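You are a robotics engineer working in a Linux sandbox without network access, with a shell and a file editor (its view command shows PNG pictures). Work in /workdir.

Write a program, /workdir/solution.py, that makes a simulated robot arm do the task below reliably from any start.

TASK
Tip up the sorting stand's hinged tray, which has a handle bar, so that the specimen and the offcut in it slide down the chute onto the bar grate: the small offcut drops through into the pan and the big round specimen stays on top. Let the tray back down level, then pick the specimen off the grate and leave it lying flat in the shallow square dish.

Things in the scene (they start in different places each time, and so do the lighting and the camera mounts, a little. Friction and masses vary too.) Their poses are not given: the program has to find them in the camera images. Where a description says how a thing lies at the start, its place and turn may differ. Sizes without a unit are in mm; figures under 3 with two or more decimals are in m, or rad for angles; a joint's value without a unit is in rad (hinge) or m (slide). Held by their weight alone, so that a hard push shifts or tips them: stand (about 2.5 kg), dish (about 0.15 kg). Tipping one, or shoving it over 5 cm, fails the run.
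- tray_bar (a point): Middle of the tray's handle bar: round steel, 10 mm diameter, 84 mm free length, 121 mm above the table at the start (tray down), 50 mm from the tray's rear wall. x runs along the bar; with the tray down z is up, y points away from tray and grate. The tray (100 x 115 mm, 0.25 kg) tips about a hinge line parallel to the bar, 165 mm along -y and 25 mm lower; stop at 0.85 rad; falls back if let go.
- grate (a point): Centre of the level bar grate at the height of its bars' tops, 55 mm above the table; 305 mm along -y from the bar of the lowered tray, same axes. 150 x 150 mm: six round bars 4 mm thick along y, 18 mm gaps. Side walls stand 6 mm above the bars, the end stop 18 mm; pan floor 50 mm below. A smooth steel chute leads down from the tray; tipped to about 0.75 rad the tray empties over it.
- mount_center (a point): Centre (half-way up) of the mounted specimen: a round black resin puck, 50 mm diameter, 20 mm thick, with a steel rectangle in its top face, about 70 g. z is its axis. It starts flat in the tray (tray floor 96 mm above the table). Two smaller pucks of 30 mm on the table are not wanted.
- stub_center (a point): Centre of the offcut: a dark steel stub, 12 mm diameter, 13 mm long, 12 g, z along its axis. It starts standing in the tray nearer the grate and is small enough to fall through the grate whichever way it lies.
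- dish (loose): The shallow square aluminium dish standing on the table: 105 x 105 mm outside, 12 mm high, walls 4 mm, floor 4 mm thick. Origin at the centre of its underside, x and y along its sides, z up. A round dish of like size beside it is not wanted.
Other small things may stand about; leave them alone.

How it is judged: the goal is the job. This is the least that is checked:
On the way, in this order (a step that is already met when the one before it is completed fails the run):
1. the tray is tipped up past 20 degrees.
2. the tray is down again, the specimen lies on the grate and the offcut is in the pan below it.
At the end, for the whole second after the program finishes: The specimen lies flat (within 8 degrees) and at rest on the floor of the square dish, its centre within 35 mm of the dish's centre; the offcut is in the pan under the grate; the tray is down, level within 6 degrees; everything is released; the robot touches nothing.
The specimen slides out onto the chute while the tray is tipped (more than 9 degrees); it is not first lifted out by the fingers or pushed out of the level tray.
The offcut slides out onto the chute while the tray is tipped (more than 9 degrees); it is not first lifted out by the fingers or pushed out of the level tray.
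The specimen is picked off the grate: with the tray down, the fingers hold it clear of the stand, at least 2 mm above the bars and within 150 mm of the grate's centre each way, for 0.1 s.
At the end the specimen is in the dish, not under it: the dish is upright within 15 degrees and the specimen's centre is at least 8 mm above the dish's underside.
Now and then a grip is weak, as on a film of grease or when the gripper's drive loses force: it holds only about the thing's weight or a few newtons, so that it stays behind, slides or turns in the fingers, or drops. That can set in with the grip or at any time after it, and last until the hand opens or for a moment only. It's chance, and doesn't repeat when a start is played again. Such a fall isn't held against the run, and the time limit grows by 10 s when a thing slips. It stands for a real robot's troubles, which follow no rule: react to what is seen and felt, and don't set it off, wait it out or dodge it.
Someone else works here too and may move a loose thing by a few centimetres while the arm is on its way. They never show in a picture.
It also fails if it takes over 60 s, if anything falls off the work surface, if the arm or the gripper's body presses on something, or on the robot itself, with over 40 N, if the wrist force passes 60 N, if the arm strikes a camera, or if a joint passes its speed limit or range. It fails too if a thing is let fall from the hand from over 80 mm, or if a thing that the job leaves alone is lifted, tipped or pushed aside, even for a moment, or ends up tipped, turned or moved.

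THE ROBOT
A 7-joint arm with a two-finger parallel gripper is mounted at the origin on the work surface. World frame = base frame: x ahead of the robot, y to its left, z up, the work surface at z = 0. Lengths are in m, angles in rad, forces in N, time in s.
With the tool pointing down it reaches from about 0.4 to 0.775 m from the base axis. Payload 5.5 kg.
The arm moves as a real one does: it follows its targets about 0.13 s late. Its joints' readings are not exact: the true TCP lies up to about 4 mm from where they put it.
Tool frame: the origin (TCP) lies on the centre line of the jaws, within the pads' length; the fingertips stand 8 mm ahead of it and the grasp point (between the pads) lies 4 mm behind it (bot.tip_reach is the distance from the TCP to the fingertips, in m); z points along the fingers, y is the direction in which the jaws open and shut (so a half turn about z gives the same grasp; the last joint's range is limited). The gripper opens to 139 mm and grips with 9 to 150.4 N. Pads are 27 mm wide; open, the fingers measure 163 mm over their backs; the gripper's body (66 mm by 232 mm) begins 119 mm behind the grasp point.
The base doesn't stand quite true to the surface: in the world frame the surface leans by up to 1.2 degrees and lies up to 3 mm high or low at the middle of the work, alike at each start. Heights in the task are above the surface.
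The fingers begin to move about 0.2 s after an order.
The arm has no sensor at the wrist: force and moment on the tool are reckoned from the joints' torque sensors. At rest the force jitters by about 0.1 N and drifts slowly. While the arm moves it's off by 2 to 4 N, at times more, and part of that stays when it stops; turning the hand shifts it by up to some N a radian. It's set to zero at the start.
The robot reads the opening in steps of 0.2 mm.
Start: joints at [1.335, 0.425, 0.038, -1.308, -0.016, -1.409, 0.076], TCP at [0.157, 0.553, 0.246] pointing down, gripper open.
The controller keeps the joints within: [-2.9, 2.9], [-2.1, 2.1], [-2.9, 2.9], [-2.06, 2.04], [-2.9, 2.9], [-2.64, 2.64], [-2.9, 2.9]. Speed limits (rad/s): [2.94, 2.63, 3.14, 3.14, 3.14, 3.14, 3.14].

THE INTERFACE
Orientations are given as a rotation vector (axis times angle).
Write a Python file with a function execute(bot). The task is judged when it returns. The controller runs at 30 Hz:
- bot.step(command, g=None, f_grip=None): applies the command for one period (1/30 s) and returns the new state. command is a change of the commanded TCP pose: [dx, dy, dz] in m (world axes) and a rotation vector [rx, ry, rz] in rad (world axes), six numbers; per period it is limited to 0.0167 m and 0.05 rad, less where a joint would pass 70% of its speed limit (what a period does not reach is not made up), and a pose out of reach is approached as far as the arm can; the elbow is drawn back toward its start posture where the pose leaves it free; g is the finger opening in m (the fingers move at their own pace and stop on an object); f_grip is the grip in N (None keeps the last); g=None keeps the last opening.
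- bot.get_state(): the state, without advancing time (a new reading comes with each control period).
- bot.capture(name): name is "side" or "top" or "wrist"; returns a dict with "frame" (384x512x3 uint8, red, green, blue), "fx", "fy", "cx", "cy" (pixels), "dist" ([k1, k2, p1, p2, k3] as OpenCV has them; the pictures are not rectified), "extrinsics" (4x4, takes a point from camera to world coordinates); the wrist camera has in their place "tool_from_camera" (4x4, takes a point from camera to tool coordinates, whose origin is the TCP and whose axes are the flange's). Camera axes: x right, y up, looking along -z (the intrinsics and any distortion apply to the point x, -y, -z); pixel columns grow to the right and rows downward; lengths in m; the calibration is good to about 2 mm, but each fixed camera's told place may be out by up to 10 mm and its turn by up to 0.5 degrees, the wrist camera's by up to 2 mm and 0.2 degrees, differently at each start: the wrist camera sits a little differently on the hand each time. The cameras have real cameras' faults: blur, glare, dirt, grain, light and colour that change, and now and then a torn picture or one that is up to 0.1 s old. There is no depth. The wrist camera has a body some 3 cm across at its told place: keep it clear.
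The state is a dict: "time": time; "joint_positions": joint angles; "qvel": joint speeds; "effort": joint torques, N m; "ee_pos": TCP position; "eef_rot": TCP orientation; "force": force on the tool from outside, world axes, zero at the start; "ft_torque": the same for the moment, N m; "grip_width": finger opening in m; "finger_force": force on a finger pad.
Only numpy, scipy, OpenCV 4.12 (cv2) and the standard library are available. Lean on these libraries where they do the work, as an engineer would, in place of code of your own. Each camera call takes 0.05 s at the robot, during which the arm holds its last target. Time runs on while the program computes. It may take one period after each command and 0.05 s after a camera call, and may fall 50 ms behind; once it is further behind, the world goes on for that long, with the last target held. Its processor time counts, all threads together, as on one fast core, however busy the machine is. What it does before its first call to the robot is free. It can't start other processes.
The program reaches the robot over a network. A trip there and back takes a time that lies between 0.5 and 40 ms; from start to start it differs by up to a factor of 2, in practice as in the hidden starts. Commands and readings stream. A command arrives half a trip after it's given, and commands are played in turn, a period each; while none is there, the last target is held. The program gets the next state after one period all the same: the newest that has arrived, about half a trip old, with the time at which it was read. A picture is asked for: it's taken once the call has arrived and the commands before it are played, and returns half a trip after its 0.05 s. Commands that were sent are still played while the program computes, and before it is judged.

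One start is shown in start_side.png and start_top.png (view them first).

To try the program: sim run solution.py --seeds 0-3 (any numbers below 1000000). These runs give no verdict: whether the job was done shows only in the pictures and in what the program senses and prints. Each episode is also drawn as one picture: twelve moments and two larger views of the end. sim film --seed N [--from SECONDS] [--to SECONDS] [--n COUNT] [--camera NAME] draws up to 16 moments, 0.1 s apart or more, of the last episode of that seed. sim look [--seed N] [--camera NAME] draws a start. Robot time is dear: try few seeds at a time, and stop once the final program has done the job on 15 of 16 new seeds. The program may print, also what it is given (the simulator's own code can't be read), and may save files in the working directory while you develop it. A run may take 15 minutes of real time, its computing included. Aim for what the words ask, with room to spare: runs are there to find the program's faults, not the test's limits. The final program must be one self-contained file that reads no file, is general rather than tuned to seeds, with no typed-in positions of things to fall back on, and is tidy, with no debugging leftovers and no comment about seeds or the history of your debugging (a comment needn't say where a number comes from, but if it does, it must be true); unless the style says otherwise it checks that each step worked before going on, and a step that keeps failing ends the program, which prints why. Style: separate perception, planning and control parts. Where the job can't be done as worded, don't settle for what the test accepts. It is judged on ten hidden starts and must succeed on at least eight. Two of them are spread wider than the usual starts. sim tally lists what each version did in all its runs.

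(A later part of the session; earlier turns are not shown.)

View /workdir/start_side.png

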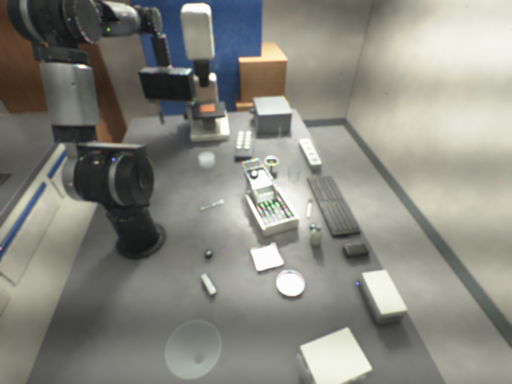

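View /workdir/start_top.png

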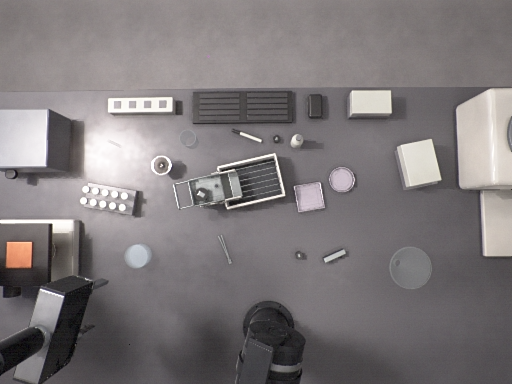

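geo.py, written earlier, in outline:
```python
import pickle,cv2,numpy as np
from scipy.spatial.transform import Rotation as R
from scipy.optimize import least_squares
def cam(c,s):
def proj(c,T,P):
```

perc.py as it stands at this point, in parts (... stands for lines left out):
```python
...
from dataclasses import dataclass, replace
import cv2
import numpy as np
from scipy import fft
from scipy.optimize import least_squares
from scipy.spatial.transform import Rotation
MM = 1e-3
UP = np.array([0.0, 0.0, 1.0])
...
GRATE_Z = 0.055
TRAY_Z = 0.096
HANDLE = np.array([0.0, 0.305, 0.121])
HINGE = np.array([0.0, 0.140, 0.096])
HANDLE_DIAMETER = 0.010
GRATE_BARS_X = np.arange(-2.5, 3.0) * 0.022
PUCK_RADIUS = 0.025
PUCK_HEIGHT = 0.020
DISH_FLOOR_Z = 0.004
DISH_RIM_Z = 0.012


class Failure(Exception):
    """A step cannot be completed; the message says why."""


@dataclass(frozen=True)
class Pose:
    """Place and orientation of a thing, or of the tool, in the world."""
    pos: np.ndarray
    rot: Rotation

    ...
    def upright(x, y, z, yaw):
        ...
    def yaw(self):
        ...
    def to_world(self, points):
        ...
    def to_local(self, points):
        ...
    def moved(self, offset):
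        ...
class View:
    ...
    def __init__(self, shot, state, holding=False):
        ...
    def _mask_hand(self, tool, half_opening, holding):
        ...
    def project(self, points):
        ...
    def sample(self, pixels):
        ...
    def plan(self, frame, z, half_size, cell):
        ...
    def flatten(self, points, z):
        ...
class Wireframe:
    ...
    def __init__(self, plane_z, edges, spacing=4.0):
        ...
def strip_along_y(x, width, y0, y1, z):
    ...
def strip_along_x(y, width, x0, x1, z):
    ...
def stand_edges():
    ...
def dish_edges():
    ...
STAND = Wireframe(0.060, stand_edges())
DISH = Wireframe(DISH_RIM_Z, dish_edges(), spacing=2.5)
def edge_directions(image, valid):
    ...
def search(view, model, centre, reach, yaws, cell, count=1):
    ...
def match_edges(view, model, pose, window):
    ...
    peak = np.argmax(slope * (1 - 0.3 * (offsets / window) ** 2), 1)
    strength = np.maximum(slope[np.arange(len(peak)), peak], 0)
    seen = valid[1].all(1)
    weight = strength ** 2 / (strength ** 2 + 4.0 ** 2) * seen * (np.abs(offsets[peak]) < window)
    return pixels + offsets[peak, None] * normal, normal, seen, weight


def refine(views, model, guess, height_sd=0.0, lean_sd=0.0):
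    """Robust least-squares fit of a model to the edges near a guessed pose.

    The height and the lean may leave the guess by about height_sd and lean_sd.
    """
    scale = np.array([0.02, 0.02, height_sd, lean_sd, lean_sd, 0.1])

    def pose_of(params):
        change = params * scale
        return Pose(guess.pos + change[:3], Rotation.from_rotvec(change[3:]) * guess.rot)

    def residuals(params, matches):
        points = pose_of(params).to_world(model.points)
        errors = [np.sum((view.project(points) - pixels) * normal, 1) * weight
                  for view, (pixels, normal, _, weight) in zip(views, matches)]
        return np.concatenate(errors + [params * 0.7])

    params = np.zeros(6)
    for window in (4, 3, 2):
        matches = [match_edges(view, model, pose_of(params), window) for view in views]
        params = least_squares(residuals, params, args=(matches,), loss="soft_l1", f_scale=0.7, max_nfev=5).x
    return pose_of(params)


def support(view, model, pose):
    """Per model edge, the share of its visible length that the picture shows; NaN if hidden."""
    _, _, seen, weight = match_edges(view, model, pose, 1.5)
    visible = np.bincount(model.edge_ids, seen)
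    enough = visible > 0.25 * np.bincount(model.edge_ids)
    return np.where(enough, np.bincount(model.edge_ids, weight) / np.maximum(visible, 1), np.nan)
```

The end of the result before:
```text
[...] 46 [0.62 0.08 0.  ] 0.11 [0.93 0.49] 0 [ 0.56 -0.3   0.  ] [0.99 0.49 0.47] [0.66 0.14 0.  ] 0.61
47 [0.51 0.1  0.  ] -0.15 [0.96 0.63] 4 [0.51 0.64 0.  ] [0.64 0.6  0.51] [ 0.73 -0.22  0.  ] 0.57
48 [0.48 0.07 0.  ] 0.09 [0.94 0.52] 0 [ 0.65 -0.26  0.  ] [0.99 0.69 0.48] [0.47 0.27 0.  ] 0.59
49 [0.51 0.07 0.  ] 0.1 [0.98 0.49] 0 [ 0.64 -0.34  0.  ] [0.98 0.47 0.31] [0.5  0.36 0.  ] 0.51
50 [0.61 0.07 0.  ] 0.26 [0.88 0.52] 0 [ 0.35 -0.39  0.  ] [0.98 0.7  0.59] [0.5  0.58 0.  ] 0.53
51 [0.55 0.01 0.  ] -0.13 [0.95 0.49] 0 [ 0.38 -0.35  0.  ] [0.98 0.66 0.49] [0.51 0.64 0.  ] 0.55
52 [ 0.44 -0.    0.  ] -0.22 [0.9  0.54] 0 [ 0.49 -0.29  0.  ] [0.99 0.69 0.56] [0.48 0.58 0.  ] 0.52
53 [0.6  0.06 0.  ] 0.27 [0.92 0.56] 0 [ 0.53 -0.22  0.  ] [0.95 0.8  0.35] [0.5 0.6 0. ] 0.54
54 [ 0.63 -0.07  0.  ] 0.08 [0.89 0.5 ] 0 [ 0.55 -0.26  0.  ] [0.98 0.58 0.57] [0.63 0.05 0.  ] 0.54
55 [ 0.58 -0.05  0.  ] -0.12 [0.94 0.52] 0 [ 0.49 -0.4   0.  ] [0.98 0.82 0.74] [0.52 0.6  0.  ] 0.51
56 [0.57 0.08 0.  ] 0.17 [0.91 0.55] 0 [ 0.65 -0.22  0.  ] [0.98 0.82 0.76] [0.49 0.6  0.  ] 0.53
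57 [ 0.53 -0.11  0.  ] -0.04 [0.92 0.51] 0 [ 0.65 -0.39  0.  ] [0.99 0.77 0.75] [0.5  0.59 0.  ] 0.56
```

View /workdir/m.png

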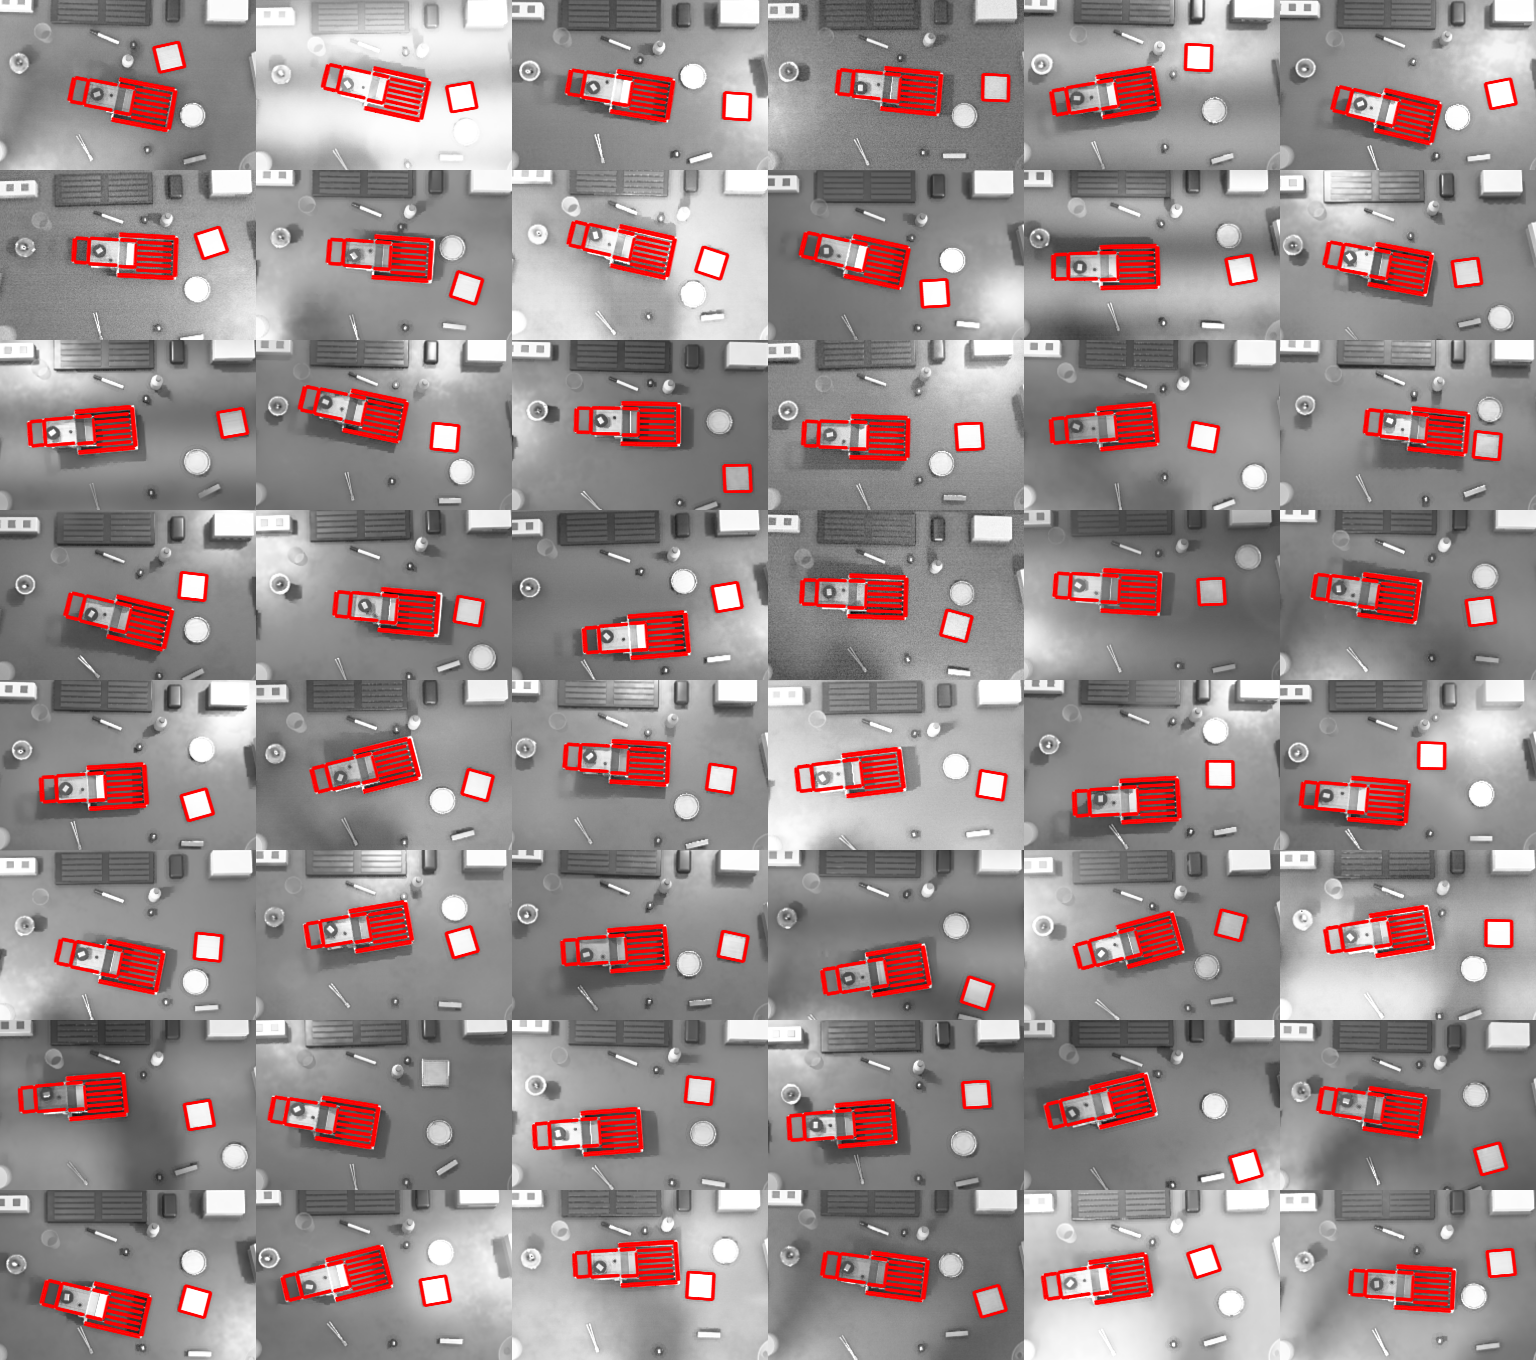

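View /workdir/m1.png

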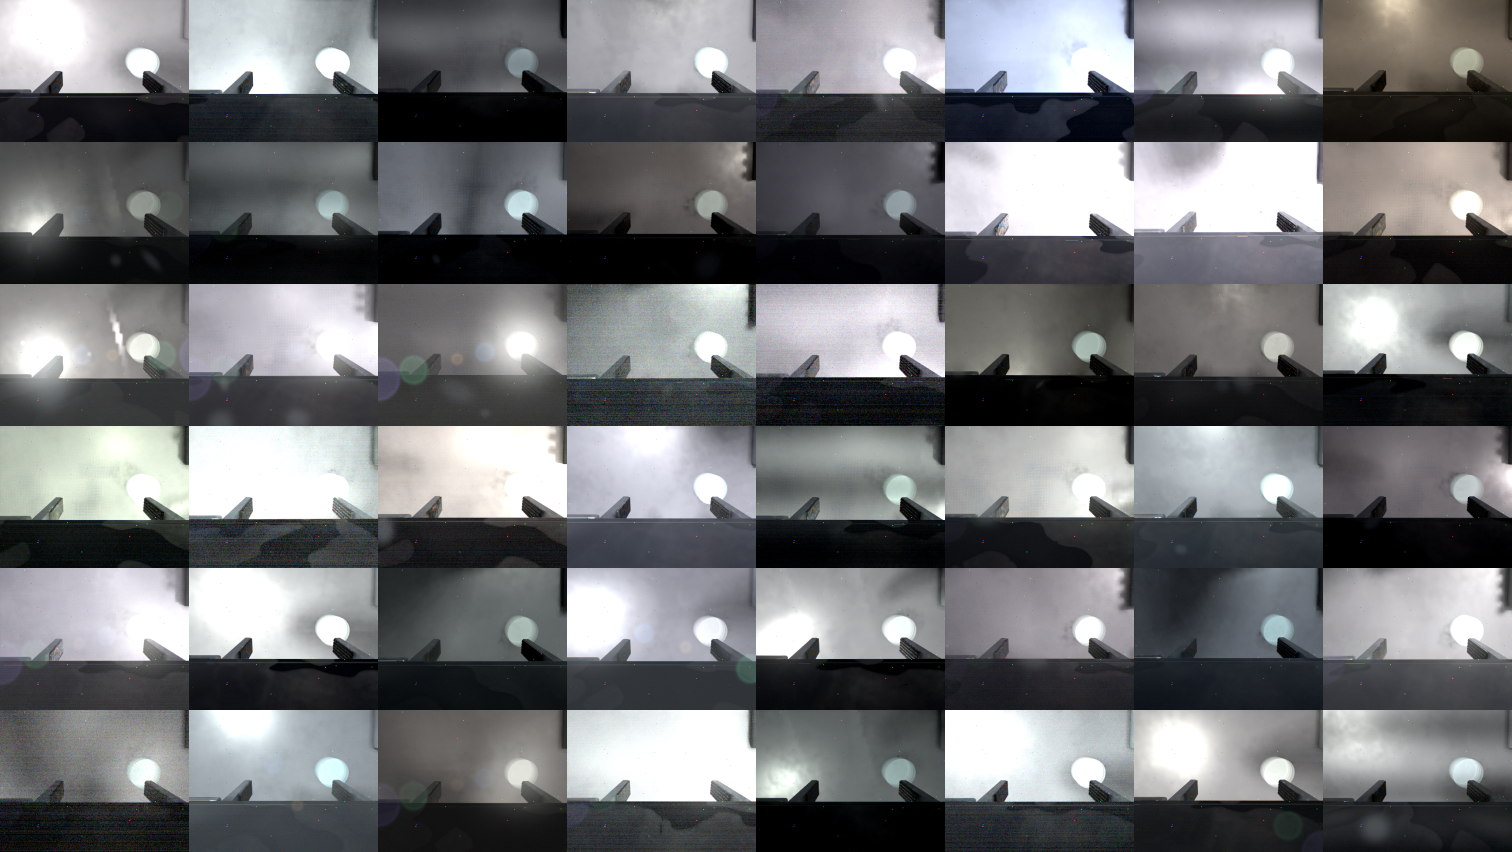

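```bash
cd /workdir; cat > perc2.py <<'E'


def fit_stand(view, guess):
    """The stand's pose from a wrist picture, given a guess good to a few centimetres; or None."""
    yaws = guess.yaw + np.radians(np.arange(-9, 9.1, 1.5))
    pose = search(view, STAND, guess.to_world(STAND.middle), (0.06, 0.06), yaws, 0.002)[0]
    for _ in range(2):
        pose = refine(view, STAND, pose, height_sd=0.005)
    return pose if np.nanmean(support(view, STAND, pose)) > 0.35 else None


def find_stand(view):
    """The stand's rough pose from a fixed camera's picture of the whole work area; or None."""
    poses = search(view, STAND, WORK_CENTRE, WORK_REACH, np.radians(np.arange(0, 360, 4)), 0.004)
    pose = refine(view, STAND, poses[0])
    return pose if np.nanmean(support(view, STAND, pose)) > 0.55 else None


def over_stand(stand, points, margin=0.0):
    """Which world points lie within a margin of the stand's outline, seen from above."""
    local = stand.to_local(points)
    half_width = np.where(local[..., 1] < 0.145 + margin, 0.083, 0.060)
    return ((np.abs(local[..., 0]) < half_width + margin)
            & (local[..., 1] > -0.081 - margin) & (local[..., 1] < 0.310 + margin))


def fit_dish(view, centre, reach, cell):
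    """The best square-dish pose within reach of centre, and its quality from 0 to 1."""
    poses = search(view, DISH, centre, (reach, reach), np.radians(np.arange(0, 90, 3)), cell, count=2)
    return max((rate_dish(view, pose) for pose in poses), key=lambda fit: fit[1])


def rate_dish(view, guess):
    """Refine a dish pose and rate it: its sides must show, and its floor must have no edges."""
    pose = refine(view, DISH, guess)
    sides = support(view, DISH, pose)
    if np.isnan(sides).sum() > 1:
        return pose, 0.0
    return pose, np.nanmean(sides)


def find_dish(views, stand):
    """The square dish that all fixed cameras together support best, anywhere off the stand; or None."""
    centre = WORK_CENTRE + UP * stand.pos[2]
    rated = []
    for view in views:
        for guess in search(view, DISH, centre, WORK_REACH, np.radians(np.arange(0, 90, 5)), 0.003, count=4):
            if not over_stand(stand, guess.pos):
                yaws = guess.yaw + np.radians([-4, 0, 4])
                fits = [rate_dish(v, search(v, DISH, guess.pos, (0.03, 0.03), yaws, 0.003)[0]) for v in views]
                rated.append((np.mean([quality for _, quality in fits]), fits[0][0], [q for _,q in fits]))
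    return sorted(rated,key=lambda r:-r[0])


def correlate(image, kernel):
    return cv2.filter2D(image.astype(np.float32), -1, kernel.astype(np.float32), borderType=cv2.BORDER_CONSTANT)


def find_puck(view, frame, floor_z, reach, allowed=None):
    """The specimen lying on the level floor_z of a frame, within reach (x, y) of its origin.

    It shows as a round outline around a plain ring and, glare apart, a bright insert.
    Returns the world position of the middle of its underside, and a score.
    """
    rim = round(PUCK_RADIUS / MM)
    size = rim + 3
    image, valid = view.plan(frame, floor_z + PUCK_HEIGHT, np.add(reach, size * MM), MM)
    field = edge_directions(image, valid)
    rows, cols = np.mgrid[-size:size + 1, -size:size + 1]
    radius, outward = np.hypot(rows, cols), np.exp(1j * np.arctan2(cols, rows))
    outline = np.exp(-(radius - rim) ** 2)
    outline = outline / outline.sum() * outward ** 2
    ring = (radius > 17) & (radius < 22)
    insert = -outward * ((radius > 5) & (radius < 17)) / (2 * np.pi * 3 * np.maximum(radius, 1))
    unsigned = field ** 2 / (np.abs(field) + 1e-6)
    A=correlate(unsigned.real, outline.real) + correlate(unsigned.imag, outline.imag)
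    B=correlate(np.abs(field), ring / ring.sum())
    C=correlate(field.real, insert.real) + correlate(field.imag, insert.imag)
    score = (A-B+0.5*np.clip(C,0,1))[size:-size, size:-size]
    x, y = (np.indices(score.shape) - (np.array(score.shape) // 2)[:, None, None]) * MM
    places = frame.to_world(np.stack([x, y, np.full_like(x, floor_z)], -1))
    if allowed:
        score[~allowed(places)] = -1
    best = np.unravel_index(score.argmax(), score.shape)
    s2=score.copy(); cv2.circle(s2,(int(best[1]),int(best[0])),15,-1,-1)
    return places[best], score[best], [a[size:-size, size:-size][best].round(2).item() for a in (A,B,C)], s2.max()


def find_offcut(view, stand):
    """The darkest offcut-sized spot in the tray or on the chute: its place (stand frame) and contrast."""
    x, y = np.mgrid[-0.058:0.0581:MM, 0.065:0.2651:MM]
    z = np.interp(y, *CHUTE_PROFILE) + 0.009
    image, valid = view.sample(view.project(stand.to_world(np.stack([x, y, z], -1))))
    image = cv2.GaussianBlur(image, (0, 0), 2.0)
    angles = np.linspace(0, 2 * np.pi, 12, endpoint=False)
    around = [np.roll(image, (round(13 * np.cos(a)), round(13 * np.sin(a))), (0, 1)) for a in angles]
    surround = np.sort(around, 0)[1]
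    contrast = (surround - image) / (surround + 10)
    contrast[~valid | (np.abs(x) > 0.041) | (y < 0.080) | (y > 0.246)] = 0
    best = np.unravel_index(contrast.argmax(), contrast.shape)
    return np.array([x[best], y[best]]), contrast[best]
E
python3 - <<'E'
s=open('/workdir/perc.py').read()
s=s.replace("DISH_RIM_Z = 0.012\n","""DISH_RIM_Z = 0.012
CHUTE_PROFILE = ([0.075, 0.105, 0.140], [GRATE_Z, 0.066, TRAY_Z])    # (y, z) of the sliding surface

# The part of the table that is searched: about what the arm reaches in front of its base.
WORK_CENTRE = np.array([0.52, 0.0, 0.0])
WORK_REACH = (0.28, 0.58)
""")
a=s.index("def refine(");b=s.index("def support(")
s=s[:a]+'''def refine(view, model, guess, height_sd=0.0):
    """Robust least-squares fit of an upright model to the edges near a guessed pose.

    The height may leave the guess by about height_sd.
    """
    start, scale = np.r_[guess.pos, guess.yaw], np.array([0.02, 0.02, height_sd, 0.1])

    def pose_of(params):
        return Pose.upright(*(start + params * scale))

    def residuals(params, pixels, normal, _, weight):
        projected = view.project(pose_of(params).to_world(model.points))
        return np.r_[np.sum((projected - pixels) * normal, 1) * weight, 0.7 * params]

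    params = np.zeros(4)
    for window in (3, 2, 2):
        matches = match_edges(view, model, pose_of(params), window)
        params = least_squares(residuals, params, args=matches, loss="soft_l1", f_scale=0.7, max_nfev=5).x
    return pose_of(params)


'''+s[b:]
open('/workdir/perc.py','w').write(s)
E
cat perc.py perc2.py > pp.py
cat > t4.py <<'E'
from pp import *
import pickle,glob,time
np.set_printoptions(precision=4,suppress=True,linewidth=170)
for f in sorted(glob.glob('data/r1694*.pkl')):
    sh,log=pickle.load(open(f,'rb')); V=[View(c,s) for n,c,s in sh]
    t=time.time();p=find_stand(V[0]);q=fit_stand(V[2],p);print(f,q.pos,q.yaw,time.time()-t)
    q2=fit_stand(V[-3],q);print(' again',q2.pos-q.pos,q2.yaw-q.yaw)
    for v in V[:2]:
        r=refine(v,STAND,search(v,STAND,q.to_world(STAND.middle),(.04,.04),[q.yaw],.003)[0]); print(' fixed',r.pos-q.pos,r.yaw-q.yaw,np.nanmean(support(v,STAND,r)))
    t=time.time();D=find_dish(V[:2],q)
    for r in D[:4]:print('  dish',r[1].pos,np.round(r[2],2))
    print(time.time()-t)
    for i in (2,-3,-2,-1):
        r=find_puck(V[i],q,GRATE_Z,(.055,.06)); print('  puck',i,q.to_local(r[0]),r[1:], 'offcut',find_offcut(V[i],q), 'dish',(lambda d:(d[0].pos,d[1]))(fit_dish(V[i],D[0][1].pos,.07,.002)))
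    print('  tray',find_puck(V[2],q.moved(q.rot.apply([0,.2,0])),TRAY_Z,(.03,.05))[1:])
import geo
a=geo.a
print('bottle',geo.tri([(a[15],(1497*3-3072,(798-768)*3)),(geo.b[15],(1482*3-3072,(802-768)*3))]))
E
python3 t4.py
```

```text
data/r16948_913.pkl [ 0.5451 -0.0125  0.0075] -0.23413803499364394 1.5170769691467285
 again [0.0002 0.0011 0.0002] 0.0004081964563973639
 fixed [0.0033 0.0006 0.    ] -0.008301480842492548 0.9504670789546092
 fixed [-0.009  -0.0098  0.    ] -0.003521060839491885 0.8611444727129663
  dish [ 0.4576 -0.2103  0.0075] [0.99 0.99]
  dish [ 0.4576 -0.2103  0.0075] [0.99 0.99]
0.3546302318572998
  puck 2 [ 0.055 -0.056  0.055] (np.float32(0.037755832), [0.12999999523162842, 0.20000000298023224, 0.23000000417232513], np.float32(0.005913317)) offcut (array([-0.01 ,  0.245]), np.float32(0.36805156)) dish (array([ 0.4583, -0.2097,  0.0075]), np.float64(0.5516347820859818))
  puck -3 [0.009 0.    0.055] (np.float32(0.5239022), [0.3700000047683716, 0.3400000035762787, 1.0199999809265137], np.float32(0.071441114)) offcut (array([0.036, 0.246]), np.float32(0.22227423)) dish (array([ 0.4577, -0.2097,  0.0075]), np.float64(0.9862813545700312))
  puck -2 [ 0.007 -0.003  0.055] (np.float32(0.5402111), [0.2800000011920929, 0.23999999463558197, 1.2400000095367432], np.float32(0.12610674)) offcut (array([0.032, 0.112]), np.float32(0.122360595)) dish (array([ 0.4569, -0.211 ,  0.0075]), np.float64(0.9760242575159777))
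  puck -1 [ 0.01  -0.002  0.055] (np.float32(0.22088644), [0.36000001430511475, 0.18000000715255737, 0.07999999821186066], np.float32(0.06920217)) offcut (array([-0.058,  0.065]), np.float32(0.0)) dish (array([ 0.5129, -0.1466,  0.0075]), np.float64(0.3244265701225381))
  tray (np.float32(0.5577792), [0.4000000059604645, 0.27000001072883606, 0.8600000143051147], np.float32(0.15637721))
data/r16949_192.pkl [0.5344 0.0291 0.0064] 0.0478828082911546 1.7970337867736816
 again [-0.0004  0.0013 -0.0002] -0.0020707279897759223
 fixed [-0.0018 -0.0071  0.    ] -0.005512456311779802 0.9584373296641872
 fixed [ 0.0002 -0.0125  0.    ] -0.010107581799428243 0.7800771690322794
  dish [ 0.5264 -0.2289  0.0064] [0.98 0.98]
  dish [ 0.5264 -0.2289  0.0064] [0.98 0.98]
0.40206146240234375
  puck 2 [0.032 0.052 0.055] (np.float32(-0.032025218), [0.1899999976158142, 0.5400000214576721, 0.6499999761581421], np.float32(-0.07043198)) offcut (array([0.01 , 0.155]), np.float32(0.55231833)) dish (array([ 0.5128, -0.1558,  0.0064]), np.float64(0.36094100812413404))
  puck -3 [-0.012 -0.009  0.055] (np.float32(0.5816315), [0.20999999344348907, 0.12999999523162842, 1.3200000524520874], np.float32(0.06431949)) offcut (array([-0.041,  0.246]), np.float32(0.48197398)) dish (array([ 0.513 , -0.1554,  0.0064]), np.float64(0.31981988710952264))
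  puck -2 [-0.013 -0.009  0.055] (np.float32(0.6036451), [0.27000001072883606, 0.17000000178813934, 1.5199999809265137], np.float32(0.04853189)) offcut (array([0.039, 0.12 ]), np.float32(0.1415433)) dish (array([ 0.5157, -0.1997,  0.0064]), np.float64(0.9970638308638263))
  puck -1 [-0.011 -0.01   0.055] (np.float32(0.6032052), [0.28999999165534973, 0.1899999976158142, 1.4600000381469727], np.float32(0.027381517)) offcut (array([-0.058,  0.065]), np.float32(0.0)) dish (array([ 0.4809, -0.1618,  0.0064]), np.float64(0.2363378510792953))
  tray (np.float32(0.8976009), [0.5699999928474426, 0.17000000178813934, 1.5399999618530273], np.float32(0.23994201))
data/r16949_342.pkl [0.5726 0.0896 0.0063] 0.23592477631671552 0.7744078636169434
 again [-0.0008  0.002  -0.0003] -0.0002201248808965106
 fixed [-0.0095  0.0105  0.    ] -0.004673790977539477 0.9229221345497602
 fixed [-0.0017 -0.019   0.    ] 0.001412948544892434 0.7372516181834897
  dish [ 0.5766 -0.3616  0.0063] [0.98 0.96]
  dish [ 0.5767 -0.3616  0.0063] [0.98 0.96]
  dish [0.2607 0.5223 0.0063] [0.45 0.91]
0.37961244583129883
  puck 2 [-0.031  0.054  0.055] (np.float32(0.023431003), [0.20999999344348907, 0.46000000834465027, 0.550000011920929], np.float32(-0.05736713)) offcut (array([0.041, 0.246]), np.float32(0.47055095)) dish (array([ 0.5066, -0.4316,  0.0063]), 0.0)
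  puck -3 [-0.005 -0.039  0.055] (np.float32(0.6350842), [0.33000001311302185, 0.20000000298023224, 1.4299999475479126], np.float32(0.18800855)) offcut (array([0.041, 0.246]), np.float32(0.305256)) dish (array([ 0.5066, -0.4316,  0.0063]), 0.0)
  puck -2 [-0.005 -0.039  0.055] (np.float32(0.53386354), [0.27000001072883606, 0.23999999463558197, 1.350000023841858], np.float32(0.037015676)) offcut (array([-0.041,  0.112]), np.float32(0.17064114)) dish (array([ 0.5126, -0.2916,  0.0063]), 0.0)
  puck -1 [-0.002 -0.042  0.055] (np.float32(0.3982227), [0.20000000298023224, 0.30000001192092896, 1.5199999809265137], np.float32(0.16771364)) offcut (array([-0.058,  0.065]), np.float32(0.0)) dish (array([ 0.5066, -0.4316,  0.0063]), 0.0)
  tray (np.float32(0.7395686), [0.41999998688697815, 0.18000000715255737, 1.3300000429153442], np.float32(0.2232289))
data/r16949_345.pkl [ 0.4933 -0.0413  0.0048] -0.19705187906031593 0.8286805152893066
 again [-0.0002  0.0002  0.0001] -0.0008742306698083235
 fixed [0.0082 0.0032 0.    ] -0.0037313676712066313 0.9498043926998824
 fixed [0.0068 0.0037 0.    ] -0.002481986706760003 0.7142935308712294
  dish [ 0.629  -0.3176  0.0048] [0.99 0.98]
  dish [ 0.629  -0.3176  0.0048] [0.99 0.98]
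0.3865213394165039
  puck 2 [ 0.044 -0.057  0.055] (np.float32(0.036901504), [0.07999999821186066, 0.3100000023841858, 0.5400000214576721], np.float32(0.0333848)) offcut (array([-0.005,  0.158]), np.float32(0.47607076)) dish (array([ 0.5927, -0.2442,  0.0048]), 0.0)
  puck -3 [-0.001 -0.015  0.055] (np.float32(0.60591793), [0.2199999988079071, 0.11999999731779099, 1.4500000476837158], np.float32(-0.033459008)) offcut (array([0.036, 0.244]), np.float32(0.1490603)) dish (array([ 0.5926, -0.2442,  0.0048]), 0.0)
  puck -2 [-0.001 -0.016  0.055] (np.float32(0.47467357), [0.12999999523162842, 0.1599999964237213, 1.0800000429153442], np.float32(0.047867686)) offcut (array([0.038, 0.113]), np.float32(0.16520397)) dish (array([ 0.5895, -0.2551,  0.0048]), 0.0)
  puck -1 [ 0.002 -0.018  0.055] (np.float32(0.54419994), [0.3400000035762787, 0.28999999165534973, 1.2599999904632568], np.float32(0.17058355)) offcut (array([-0.058,  0.065]), np.float32(0.0)) dish (array([ 0.5623, -0.249 ,  0.0048]), 0.0)
  tray (np.float32(0.77434134), [0.5, 0.23000000417232513, 1.3300000429153442], np.float32(0.26196435))
bottle (array([0.7056, 0.0677, 0.4847]), np.float64(0.2992680215017387))
```

```bash
cd /workdir; python3 - <<'E'
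s=open('perc.py').read()
s+='''

def find_stand(view):
    """The stand's rough pose from a fixed camera's picture of the whole work area; or None."""
    yaws = np.radians(np.arange(0, 360, 4))
    pose = refine(view, STAND, search(view, STAND, WORK_CENTRE, WORK_REACH, yaws, 0.004)[0])
    return pose if np.nanmean(support(view, STAND, pose)) > 0.6 else None


def fit_stand(view, guess, cell, height_sd=0.0):
    """The stand's pose, given a guess good to a few centimetres; or None."""
    yaws = guess.yaw + np.radians(np.arange(-6, 6.1, 1.5))
    pose = search(view, STAND, guess.to_world(STAND.middle), (0.05, 0.05), yaws, cell)[0]
    for _ in range(2):
        pose = refine(view, STAND, pose, height_sd)
    return pose if np.nanmean(support(view, STAND, pose)) > 0.35 else None


def over_stand(stand, points, margin=0.0):
    """Which world points lie within a margin of the stand's outline, seen from above."""
    local = stand.to_local(points)
    x, y = local[..., 0], local[..., 1]
    half_width = np.where(y < 0.145 + margin, 0.083, 0.060)
    return (np.abs(x) < half_width + margin) & (y > -0.081 - margin) & (y < 0.310 + margin)


def fit_dish(view, centre, reach, yaws, cell):
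    """The square dish near centre: its pose, and the share of its visible outline that is found."""
    pose = refine(view, DISH, search(view, DISH, centre, (reach, reach), yaws, cell)[0])
    sides = support(view, DISH, pose)
    return pose, np.nanmean(sides) if np.isfinite(sides).sum() >= 3 else 0.0


def find_dish(views, stand):
    """The square dish that the fixed cameras together show best, anywhere off the stand; or None."""
    best, best_quality = None, 0.6
    for view in views:
        for guess in search(view, DISH, WORK_CENTRE, WORK_REACH, np.radians(np.arange(0, 90, 5)), 0.003, count=4):
            if over_stand(stand, guess.pos):
                continue
            yaws = guess.yaw + np.radians([-4, 0, 4])
            quality = np.mean([fit_dish(other, guess.pos, 0.03, yaws, 0.003)[1] for other in views])
            if quality > best_quality:
                best, best_quality = guess, quality
    return best


def correlate(image, kernel):
    """The real part of the correlation of two arrays that may be complex."""
    return sum(cv2.filter2D(part(image).astype(np.float32), -1, part(kernel).astype(np.float32))
               for part in (np.real, np.imag))


def puck_scores(view, frame, floor_z, reach, on_dark):
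    """How much each place on the level floor_z of a frame looks like the specimen's.

    The specimen shows as a round outline around a plain ring and, glare apart, a
    bright insert.  Its outline must be dark inside, except on a dark ground.
    Returns the places in the world and their scores.
    """
    rim = round(PUCK_RADIUS / MM)
    size = rim + 3
    field = edge_directions(*view.plan(frame, floor_z + PUCK_HEIGHT, np.add(reach, size * MM), MM))
    rows, cols = np.mgrid[-size:size + 1, -size:size + 1]
    radius, outward = np.hypot(rows, cols), np.exp(1j * np.arctan2(cols, rows))
    circle = np.exp(-(radius - rim) ** 2)
    circle /= circle.sum()
    ring = (radius > 17) & (radius < 22)
    middle = ((radius > 5) & (radius < 17)) / (6 * np.pi * np.maximum(radius, 1))
    if on_dark:
        outline = correlate(field ** 2 / (np.abs(field) + 1e-6), circle * outward ** 2)
    else:
        outline = correlate(field, circle * outward)
    insert = np.clip(correlate(field, -middle * outward), 0, 1)
    score = outline - correlate(np.abs(field), ring / ring.sum()) + 0.5 * insert * (outline > 0.08)
    score = score[size:-size, size:-size]
    x, y = (np.indices(score.shape) - (np.array(score.shape) // 2)[:, None, None]) * MM
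    return frame.to_world(np.stack([x, y, np.full_like(x, floor_z)], -1)), score


def find_puck_on_grate(view, stand):
    """The middle of the specimen's underside if it lies on the grate; else None."""
    places, score = puck_scores(view, stand, GRATE_Z, (0.054, 0.060), on_dark=True)
    return places.reshape(-1, 3)[score.argmax()] if score.max() > 0.2 else None


def find_puck_on_table(view, stand, centre, reach):
    """The middle of the specimen's underside if it lies near centre on the table or in a dish; else None."""
    frame = Pose.upright(centre[0], centre[1], stand.pos[2], 0.0)
    places, score = puck_scores(view, frame, DISH_FLOOR_Z / 2, (reach, reach), on_dark=False)
    score[over_stand(stand, places, margin=0.015)] = 0
    return places.reshape(-1, 3)[score.argmax()] if score.max() > 0.4 else None


def find_offcut(view, stand):
    """The offcut's (x, y) in the stand's frame if it is in the tray's front or on the chute; else None."""
    x, y = np.mgrid[-0.058:0.058:MM, 0.065:0.235:MM]
    z = np.interp(y, *CHUTE_PROFILE) + 0.009
    image, valid = view.sample(view.project(stand.to_world(np.stack([x, y, z], -1))))
    image = cv2.GaussianBlur(image, (0, 0), 2.0)
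    floor = np.where(np.abs(x) < 0.043, image, np.inf)
    around = [np.roll(floor, (round(13 * np.cos(a)), round(13 * np.sin(a))), (0, 1))
              for a in np.linspace(0, 2 * np.pi, 12, endpoint=False)]
    surround = np.minimum(np.sort(around, 0)[1], 255)
    contrast = (surround - image) / (surround + 10) * (valid & (np.abs(x) < 0.038) & (y > 0.08) & (y < 0.22))
    best = contrast.argmax()
    return np.array([x.flat[best], y.flat[best]]) if contrast.max() > 0.25 else None


def clutter(view, points):
    """Mean edge strength, 0 to 1, that a picture shows at world points of shape (n, m, 3)."""
    return np.abs(edge_directions(*view.sample(view.project(points)))).mean()


# ---------------------------------------------------------------------------
# Planning
# ---------------------------------------------------------------------------

TIP_ANGLE = 0.78            # empties the tray, short of its stop at 0.85
FINGER_CLEARANCE = 0.007    # fingertips above the floor that the specimen lies on
CARRY_HEIGHT = 0.110        # specimen's underside above the table; clears the things about
MIN_RADIUS = 0.39           # of the tool, from the base axis


def tool_down(point, yaw):
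    """The tool pointing down, its x axis (the camera's side) at the given yaw."""
    return Pose(np.array(point, float), Rotation.from_euler("xz", [np.pi, yaw]))


def azimuth(point):
    return np.arctan2(point[1], point[0])


def nearest_turn(yaw, period, wanted):
    """Of the yaws that differ by multiples of period, the one nearest to wanted."""
    return yaw + period * np.round((wanted - yaw) / period)


def viewpoint(target, height, yaw, ahead=0.068):
    """A tool pose at a height above target that has it `ahead` of the fingers, in the camera's clear field."""
    tool = tool_down(target + UP * height, yaw)
    tool = tool.moved(tool.rot.apply([-ahead, 0.017, 0]))
    radius = np.hypot(*tool.pos[:2])
    return tool.moved(tool.pos * [1, 1, 0] * max(MIN_RADIUS / radius - 1, 0))


def handle_grasp(stand):
    """The tool pose with the handle bar well up between the pads."""
    handle = stand.to_world(HANDLE)
    return tool_down(handle - UP * 0.006, nearest_turn(stand.yaw, np.pi, azimuth(handle)))


def handle_shift(stand, angle):
    """How far the handle bar has moved when the tray is tipped by an angle."""
    lever = HANDLE - HINGE
    return stand.rot.apply(Rotation.from_rotvec([angle, 0, 0]).apply(lever) - lever)


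def puck_grasp(puck, yaw, tip_reach, clearance=FINGER_CLEARANCE):
    return tool_down(puck + UP * (clearance + tip_reach), yaw)


def grate_clearance(stand, puck):
    """Fingertip height above the bars; greater where a finger comes over a side wall."""
    return FINGER_CLEARANCE if abs(stand.to_local(puck)[0]) < 0.020 else 0.010


def free_yaw(view, stand, puck):
    """The tool yaw with the most room for the fingers beside a specimen at table level."""
    x, y = np.mgrid[-0.016:0.016:MM, 0.030:0.054:MM]
    footprint = np.stack([x, y, np.full_like(x, 0.005)], -1)

    def cost(turn):
        fingers = [Pose.upright(*puck, azimuth(puck) + turn + side).to_world(footprint) for side in (0, np.pi)]
        return 0.02 * abs(turn) + sum(10 * over_stand(stand, f, 0.004).mean() + clutter(view, f) for f in fingers)

    return azimuth(puck) + min(np.radians(np.arange(-90, 91, 15)), key=cost)


# ---------------------------------------------------------------------------
# Control
# ---------------------------------------------------------------------------

RATE = 30
WIDE_OPEN = 0.139


def ease(seconds):
    """Progress from 0 to 1 for each period of a motion that starts and ends at rest."""
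    steps = max(int(seconds * RATE), 2)
    return (1 - np.cos(np.pi * np.arange(1, steps + 1) / steps)) / 2


class Slipped(Exception):
    """What the fingers held is no longer between them."""


class Arm:
    """Tool motions, the gripper and the cameras.  While it holds something, any step may raise Slipped."""

    def __init__(self, bot):
        self.bot = bot
        self.state = bot.get_state()
        self.target = self.pose
        self.held_width = None

    @property
    def pose(self):
        return Pose(np.array(self.state["ee_pos"]), Rotation.from_rotvec(self.state["eef_rot"]))

    @property
    def width(self):
        return self.state["grip_width"]

    @property
    def force(self):
        return np.array(self.state["force"])

    def step(self, pose, opening=None, grip=None):
        command = np.r_[pose.pos - self.target.pos, (pose.rot * self.target.rot.inv()).as_rotvec()]
        self.state = self.bot.step(command, opening, grip)
        self.target = pose
        if self.held_width and self.width < 0.65 * self.held_width:
            self.held_width = None
            raise Slipped

    def wait(self, seconds):
        for _ in range(round(seconds * RATE)):
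            self.step(self.target)

    def settle(self):
        """Wait until the arm is still, for sharp pictures that match the pose read."""
        self.wait(0.2)
        for _ in range(RATE):
            if np.abs(self.state["qvel"]).max() < 0.015:
                break
            self.step(self.target)
        self.wait(0.1)

    def move(self, goal, speed=0.4):
        """Straight motion through free space at a top speed in m/s."""
        start = self.target
        shift, turn = goal.pos - start.pos, (goal.rot * start.rot.inv()).as_rotvec()
        distance, angle = np.linalg.norm(shift), np.linalg.norm(turn)
        seconds = max(np.pi / 2 * max(distance / speed, angle / 1.3), 2.4 * np.sqrt(distance), np.sqrt(angle))
        for u in ease(seconds):
            self.step(Pose(start.pos + u * shift, Rotation.from_rotvec(u * turn) * start.rot))

    def go(self, goal, speed=0.4):
        """Move, come to rest, and make up once for what the controller did not reach."""
        for _ in range(2):
            self.move(goal, speed)
            self.settle()
            if np.linalg.norm(self.pose.pos - goal.pos) < 0.003:
                return
            self.target = self.pose

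    def follow(self, path, max_force):
        """Send one pose per period, giving way to forces beyond max_force."""
        rest, offset = self.force, np.zeros(3)
        for pose in path:
            push = self.force - rest
            offset += 2e-5 * push * (1 - max_force / max(np.linalg.norm(push), max_force))
            self.step(pose.moved(offset))

    def probe(self, shift, speed, max_force):
        """Creep along shift; on meeting max_force, stop there and return True."""
        start, rest = self.target, self.force
        distance = np.linalg.norm(shift)
        direction = shift / distance
        steps = int(distance / speed * RATE) + 1
        lag = 5
        for i in range(1, steps + lag):
            self.step(start.moved(shift * min(i / steps, 1)))
            if (rest - self.force) @ direction > max_force:
                reached = (self.pose.pos - start.pos) @ direction
                self.step(start.moved(direction * (reached - 0.001)))
                return True
        return False

    def open(self, opening):
        """Order an opening, without waiting for it."""
        self.held_width = None
        self.step(self.target, opening)

    def wait_for_fingers(self):
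        self.wait(0.3)
        widths = []
        while len(widths) < 2 * RATE and (len(widths) < 4 or np.ptp(widths[-4:]) > 0.0005):
            self.step(self.target)
            widths.append(self.width)

    def grip(self, size, force):
        """Close on a thing of a known size; True if the fingers hold it firmly."""
        self.step(self.target, 0.0, force)
        self.wait_for_fingers()
        if abs(self.width - size) < 0.004 and self.state["finger_force"] > 0.5 * force:
            self.held_width = self.width
        return self.held_width is not None

    def let_go(self, opening, rise):
        """Open the fingers, back straight up, and open them wide to clear the camera's view."""
        self.open(opening)
        self.wait_for_fingers()
        self.move(self.target.moved(UP * rise))
        self.open(WIDE_OPEN)

    def look(self, camera="wrist"):
        shot = self.bot.capture(camera)
        self.state = self.bot.get_state()
        return View(shot, self.state, holding=self.held_width is not None)


# ---------------------------------------------------------------------------
# The job
# ---------------------------------------------------------------------------

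FIXED_CAMERAS = ("top", "side")


class Job:
    """The steps of the task, and what has been seen so far."""

    def __init__(self, bot):
        self.arm = Arm(bot)
        self.tip_reach = bot.tip_reach
        self.stand = None
        self.dish = None
        self.view = None            # the latest wrist picture
        self.camera_error = {}      # per fixed camera: true place less the place it shows

    def report(self, text):
        print(f"{self.arm.state['time']:5.1f} s  {text}")

    def run(self):
        self.find_things()
        self.transfer(self.empty_tray())
        self.report("done: the specimen lies in the square dish")

    def look_from(self, pose):
        self.arm.go(pose)
        self.view = self.arm.look()
        return self.view

    def find_things(self):
        """Find stand and dish with the fixed cameras, and correct those by the wrist camera."""
        for _ in range(4):
            views = [self.arm.look(camera) for camera in FIXED_CAMERAS]
            self.stand = find_stand(views[0]) or find_stand(views[1])
            self.dish = self.stand and find_dish(views, self.stand)
            if self.dish:
                break
        else:
            raise Failure(f"the {'square dish' if self.stand else 'stand'} is not to be seen")
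        self.survey_stand()
        self.dish = Pose.upright(*self.dish.pos[:2], self.stand.pos[2], self.dish.yaw)
        for camera, view in zip(FIXED_CAMERAS, views):
            shown = fit_stand(view, self.stand, 0.003)
            if shown:
                self.camera_error[camera] = self.stand.pos - shown.pos

    def survey_stand(self, aside=0.0):
        """Measure the stand from above; a step aside moves glare and lens dirt in the picture."""
        middle = self.stand.to_world(STAND.middle)
        yaw = nearest_turn(self.stand.yaw, np.pi, azimuth(middle))
        for extra in (0.0, 0.04, -0.08):
            target = middle - self.stand.rot.apply([0, aside + extra, 0])
            stand = fit_stand(self.look_from(viewpoint(target, 0.285, yaw)), self.stand, 0.002, height_sd=0.005)
            if stand:
                self.stand = stand
                return
        raise Failure("the wrist camera cannot make out the stand")

    def locate_dish(self):
        """Update the dish, which may have been moved, by the best camera; True if one shows it."""
        yaws = np.radians(np.arange(0, 90, 3))
        dish, quality = fit_dish(self.view, self.dish.pos, 0.07, yaws, 0.002)
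        if quality < 0.8:
            for camera, error in self.camera_error.items():
                shown, shown_quality = fit_dish(self.arm.look(camera), self.dish.pos, 0.07, yaws, 0.003)
                if shown_quality > quality + 0.1:
                    dish, quality = shown.moved(error), shown_quality
        if quality > 0.6:
            self.dish = dish
        return quality > 0.6

    def empty_tray(self):
        """Tip the tray until both things have left it; returns the specimen's place on the grate."""
        tipped = False
        for _ in range(4):
            trouble = self.tip_tray()
            tipped = tipped or not trouble
            puck, sorting_trouble = self.check_sorting()
            if not sorting_trouble:
                self.report("the specimen is on the grate; tray and chute are empty")
                return puck
            trouble = trouble or sorting_trouble
            self.report(trouble)
        raise Failure(f"the tray could not be emptied: {trouble}")

    def tip_tray(self):
        """Tip the tray by its handle and let it down again; returns what went wrong, if anything."""
        arm, stand = self.arm, self.stand
        grasp, opening, hover, near_level = handle_grasp(stand), 0.045, 0.032, 0.07
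        arm.open(opening)
        arm.go(grasp.moved(UP * hover))
        try:
            if arm.probe(-UP * hover, 0.03, 8.0):
                return "the fingers met something on the way to the handle"
            if not arm.grip(HANDLE_DIAMETER, 18.0):
                return "no firm grip on the handle"
            angles = np.r_[TIP_ANGLE * ease(3.0), np.full(RATE * 2 // 3, TIP_ANGLE),
                           TIP_ANGLE + (near_level - TIP_ANGLE) * ease(1.8), np.full(6, near_level)]
            arm.follow((grasp.moved(handle_shift(stand, angle)) for angle in angles), 10.0)
            arm.probe(handle_shift(stand, -0.03) - handle_shift(stand, near_level), 0.015, 5.0)
        except Slipped:
            return "the handle slipped from the fingers"
        finally:
            arm.let_go(opening, 0.05)
        return None

    def check_sorting(self):
        """The specimen's place on the grate, and what is wrong, if two viewpoints find fault."""
        for aside in (0.0, 0.05):
            self.survey_stand(aside)
            puck = find_puck_on_grate(self.view, self.stand)
            if puck is None:
                trouble = "the specimen is not on the grate"
            elif find_offcut(self.view, self.stand) is not None:
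                trouble = "the offcut has not reached the grate"
            else:
                return puck, None
        return None, trouble

    def transfer(self, puck):
        """Move the specimen to the dish, fetching it again from wherever it ends up."""
        for _ in range(5):
            try:
                trouble = self.pick(puck) or self.place()
            except Slipped:
                trouble = "the specimen slipped from the fingers"
                self.arm.let_go(0.075, 0.03)
            puck = self.find_specimen()
            if self.in_dish(puck):
                return
            trouble = trouble or "the specimen does not lie well inside the dish"
            self.report(trouble)
        raise Failure(f"the specimen could not be put in the dish: {trouble}")

    def pick(self, puck):
        """Grip the specimen and lift it; returns what went wrong, if anything."""
        arm, stand = self.arm, self.stand
        on_grate = over_stand(stand, puck)
        if on_grate:
            yaw = nearest_turn(stand.yaw + np.pi / 2, np.pi, azimuth(self.dish.pos))
        else:
            yaw = free_yaw(self.view, stand, puck)
        opening, hover = 0.072, 0.028
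        arm.open(0.100)
        for _ in range(3):
            clearance = grate_clearance(stand, puck) if on_grate else FINGER_CLEARANCE
            view = self.look_from(puck_grasp(puck, yaw, self.tip_reach, clearance + hover))
            seen = find_puck_on_grate(view, stand) if on_grate else find_puck_on_table(view, stand, puck, 0.05)
            if seen is None:
                break
            shift, puck = np.linalg.norm(seen - puck), seen
            if shift < 0.010:
                break
        arm.open(opening)
        arm.go(puck_grasp(puck, yaw, self.tip_reach, clearance + hover))
        arm.probe(-UP * hover, 0.028, 7.0)
        self.tips_above_puck = arm.pose.pos[2] - self.tip_reach - puck[2]
        if self.tips_above_puck > PUCK_HEIGHT - 0.005:
            trouble = "the fingers met something on the way to the specimen"
        elif not arm.grip(2 * PUCK_RADIUS, 30.0):
            trouble = "no firm grip on the specimen"
        else:
            arm.move(arm.target.moved(UP * (stand.pos[2] + CARRY_HEIGHT - puck[2])), 0.15)
            return None
        arm.let_go(opening, 0.04)
        return trouble

    def place(self):
        """Carry the specimen to the dish and set it down in the middle."""
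        arm, hover = self.arm, 0.024
        yaw = nearest_turn(self.dish.yaw, np.pi / 2, azimuth(self.dish.pos))
        hang = self.tips_above_puck + self.tip_reach
        self.look_from(viewpoint(self.dish.pos, CARRY_HEIGHT + hang, yaw, ahead=0.04))
        if not any(self.locate_dish() for _ in range(2)):
            raise Failure("the square dish is no longer to be seen")
        for _ in range(4):
            aim = self.dish.pos
            self.look_from(tool_down(aim + UP * (DISH_FLOOR_Z + hover + hang), yaw))
            self.locate_dish()
            if np.linalg.norm(self.dish.pos - aim) < 0.005:
                break
        landed = arm.probe(-UP * (hover + 0.010), 0.018, 4.0)
        arm.let_go(arm.width + 0.008, 0.035)
        return None if landed else "the dish's floor was not felt"

    def find_specimen(self):
        """Look for the specimen under the hand, then along its way from the grate to the dish."""
        grate, dish = self.stand.pos, self.dish.pos
        here = np.r_[self.arm.pose.pos[:2], grate[2]]
        yaw = self.arm.target.yaw
        for spot, height, reach in ((here, 0.17, 0.10), (dish, 0.26, 0.16),
                                    ((grate + dish) / 2, 0.30, 0.22), (grate, 0.26, 0.16)):
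            view = self.look_from(viewpoint(spot, height, yaw))
            puck = find_puck_on_table(view, self.stand, spot, reach)
            if puck is None:
                puck = find_puck_on_grate(view, self.stand)
            if puck is not None:
                return puck
        raise Failure("the specimen is nowhere to be seen")

    def in_dish(self, puck):
        """Whether the specimen is clear of the dish's walls, and so flat on its floor."""
        if np.linalg.norm(puck - self.dish.pos) < 0.09:
            self.locate_dish()
        return np.abs(self.dish.to_local(puck)[:2]).max() < 0.021


def execute(bot):
    cv2.setNumThreads(1)
    job = Job(bot)
    try:
        job.run()
    except Failure as failure:
        job.report(f"stopped: {failure}")
'''
open('solution.py','w').write(s)
E
cat > mk.sh <<'E'
cat solution.py rec.py > dev.py
E
sh mk.sh; sim run dev.py --seeds 0,3,11,14
```

```text
seed 0: ran (35.8 s, 0.93 s of it while the program computed)
  peaks (forces smoothed over 0.04 s; joint_speed as a share of its limit): {'wrist_N': 19.42, 'joint_speed': 0.51}
  printed:
     17.9 s  the specimen is on the grate; tray and chute are empty
     34.3 s  done: the specimen lies in the square dish
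    rec 17710_913
seed 3: ran (35.31 s, 0.84 s of it while the program computed)
  peaks (forces smoothed over 0.04 s; joint_speed as a share of its limit): {'wrist_N': 23.92, 'joint_speed': 0.52}; upsets: ['dish was moved 25 mm at 19.2 s']
  printed:
     17.7 s  the specimen is on the grate; tray and chute are empty
     33.9 s  done: the specimen lies in the square dish
    rec 17709_192
seed 11: ran (35.85 s, 0.72 s of it while the program computed)
  peaks (forces smoothed over 0.04 s; joint_speed as a share of its limit): {'wrist_N': 16.51, 'joint_speed': 0.48}
  printed:
     17.9 s  the specimen is on the grate; tray and chute are empty
     34.5 s  done: the specimen lies in the square dish
    rec 17711_151
seed 14: stopped at 60.00 s: out of time (60.0 s, 1.42 s of it while the program computed)
  peaks (forces smoothed over 0.04 s; joint_speed as a share of its limit): {'wrist_N': 17.07, 'joint_speed': 0.21}
  printed:
     19.8 s  the offcut has not reached the grate
     34.4 s  the offcut has not reached the grate
     48.9 s  the offcut has not reached the grate
    rec 17751_560
seed 0 drawn, picture: /workdir/pics/film_12_0.png
seed 3 drawn, picture: /workdir/pics/film_12_3.png
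seed 11 drawn, picture: /workdir/pics/film_12_11.png
seed 14 drawn, picture: /workdir/pics/film_12_14.png
4 run
```

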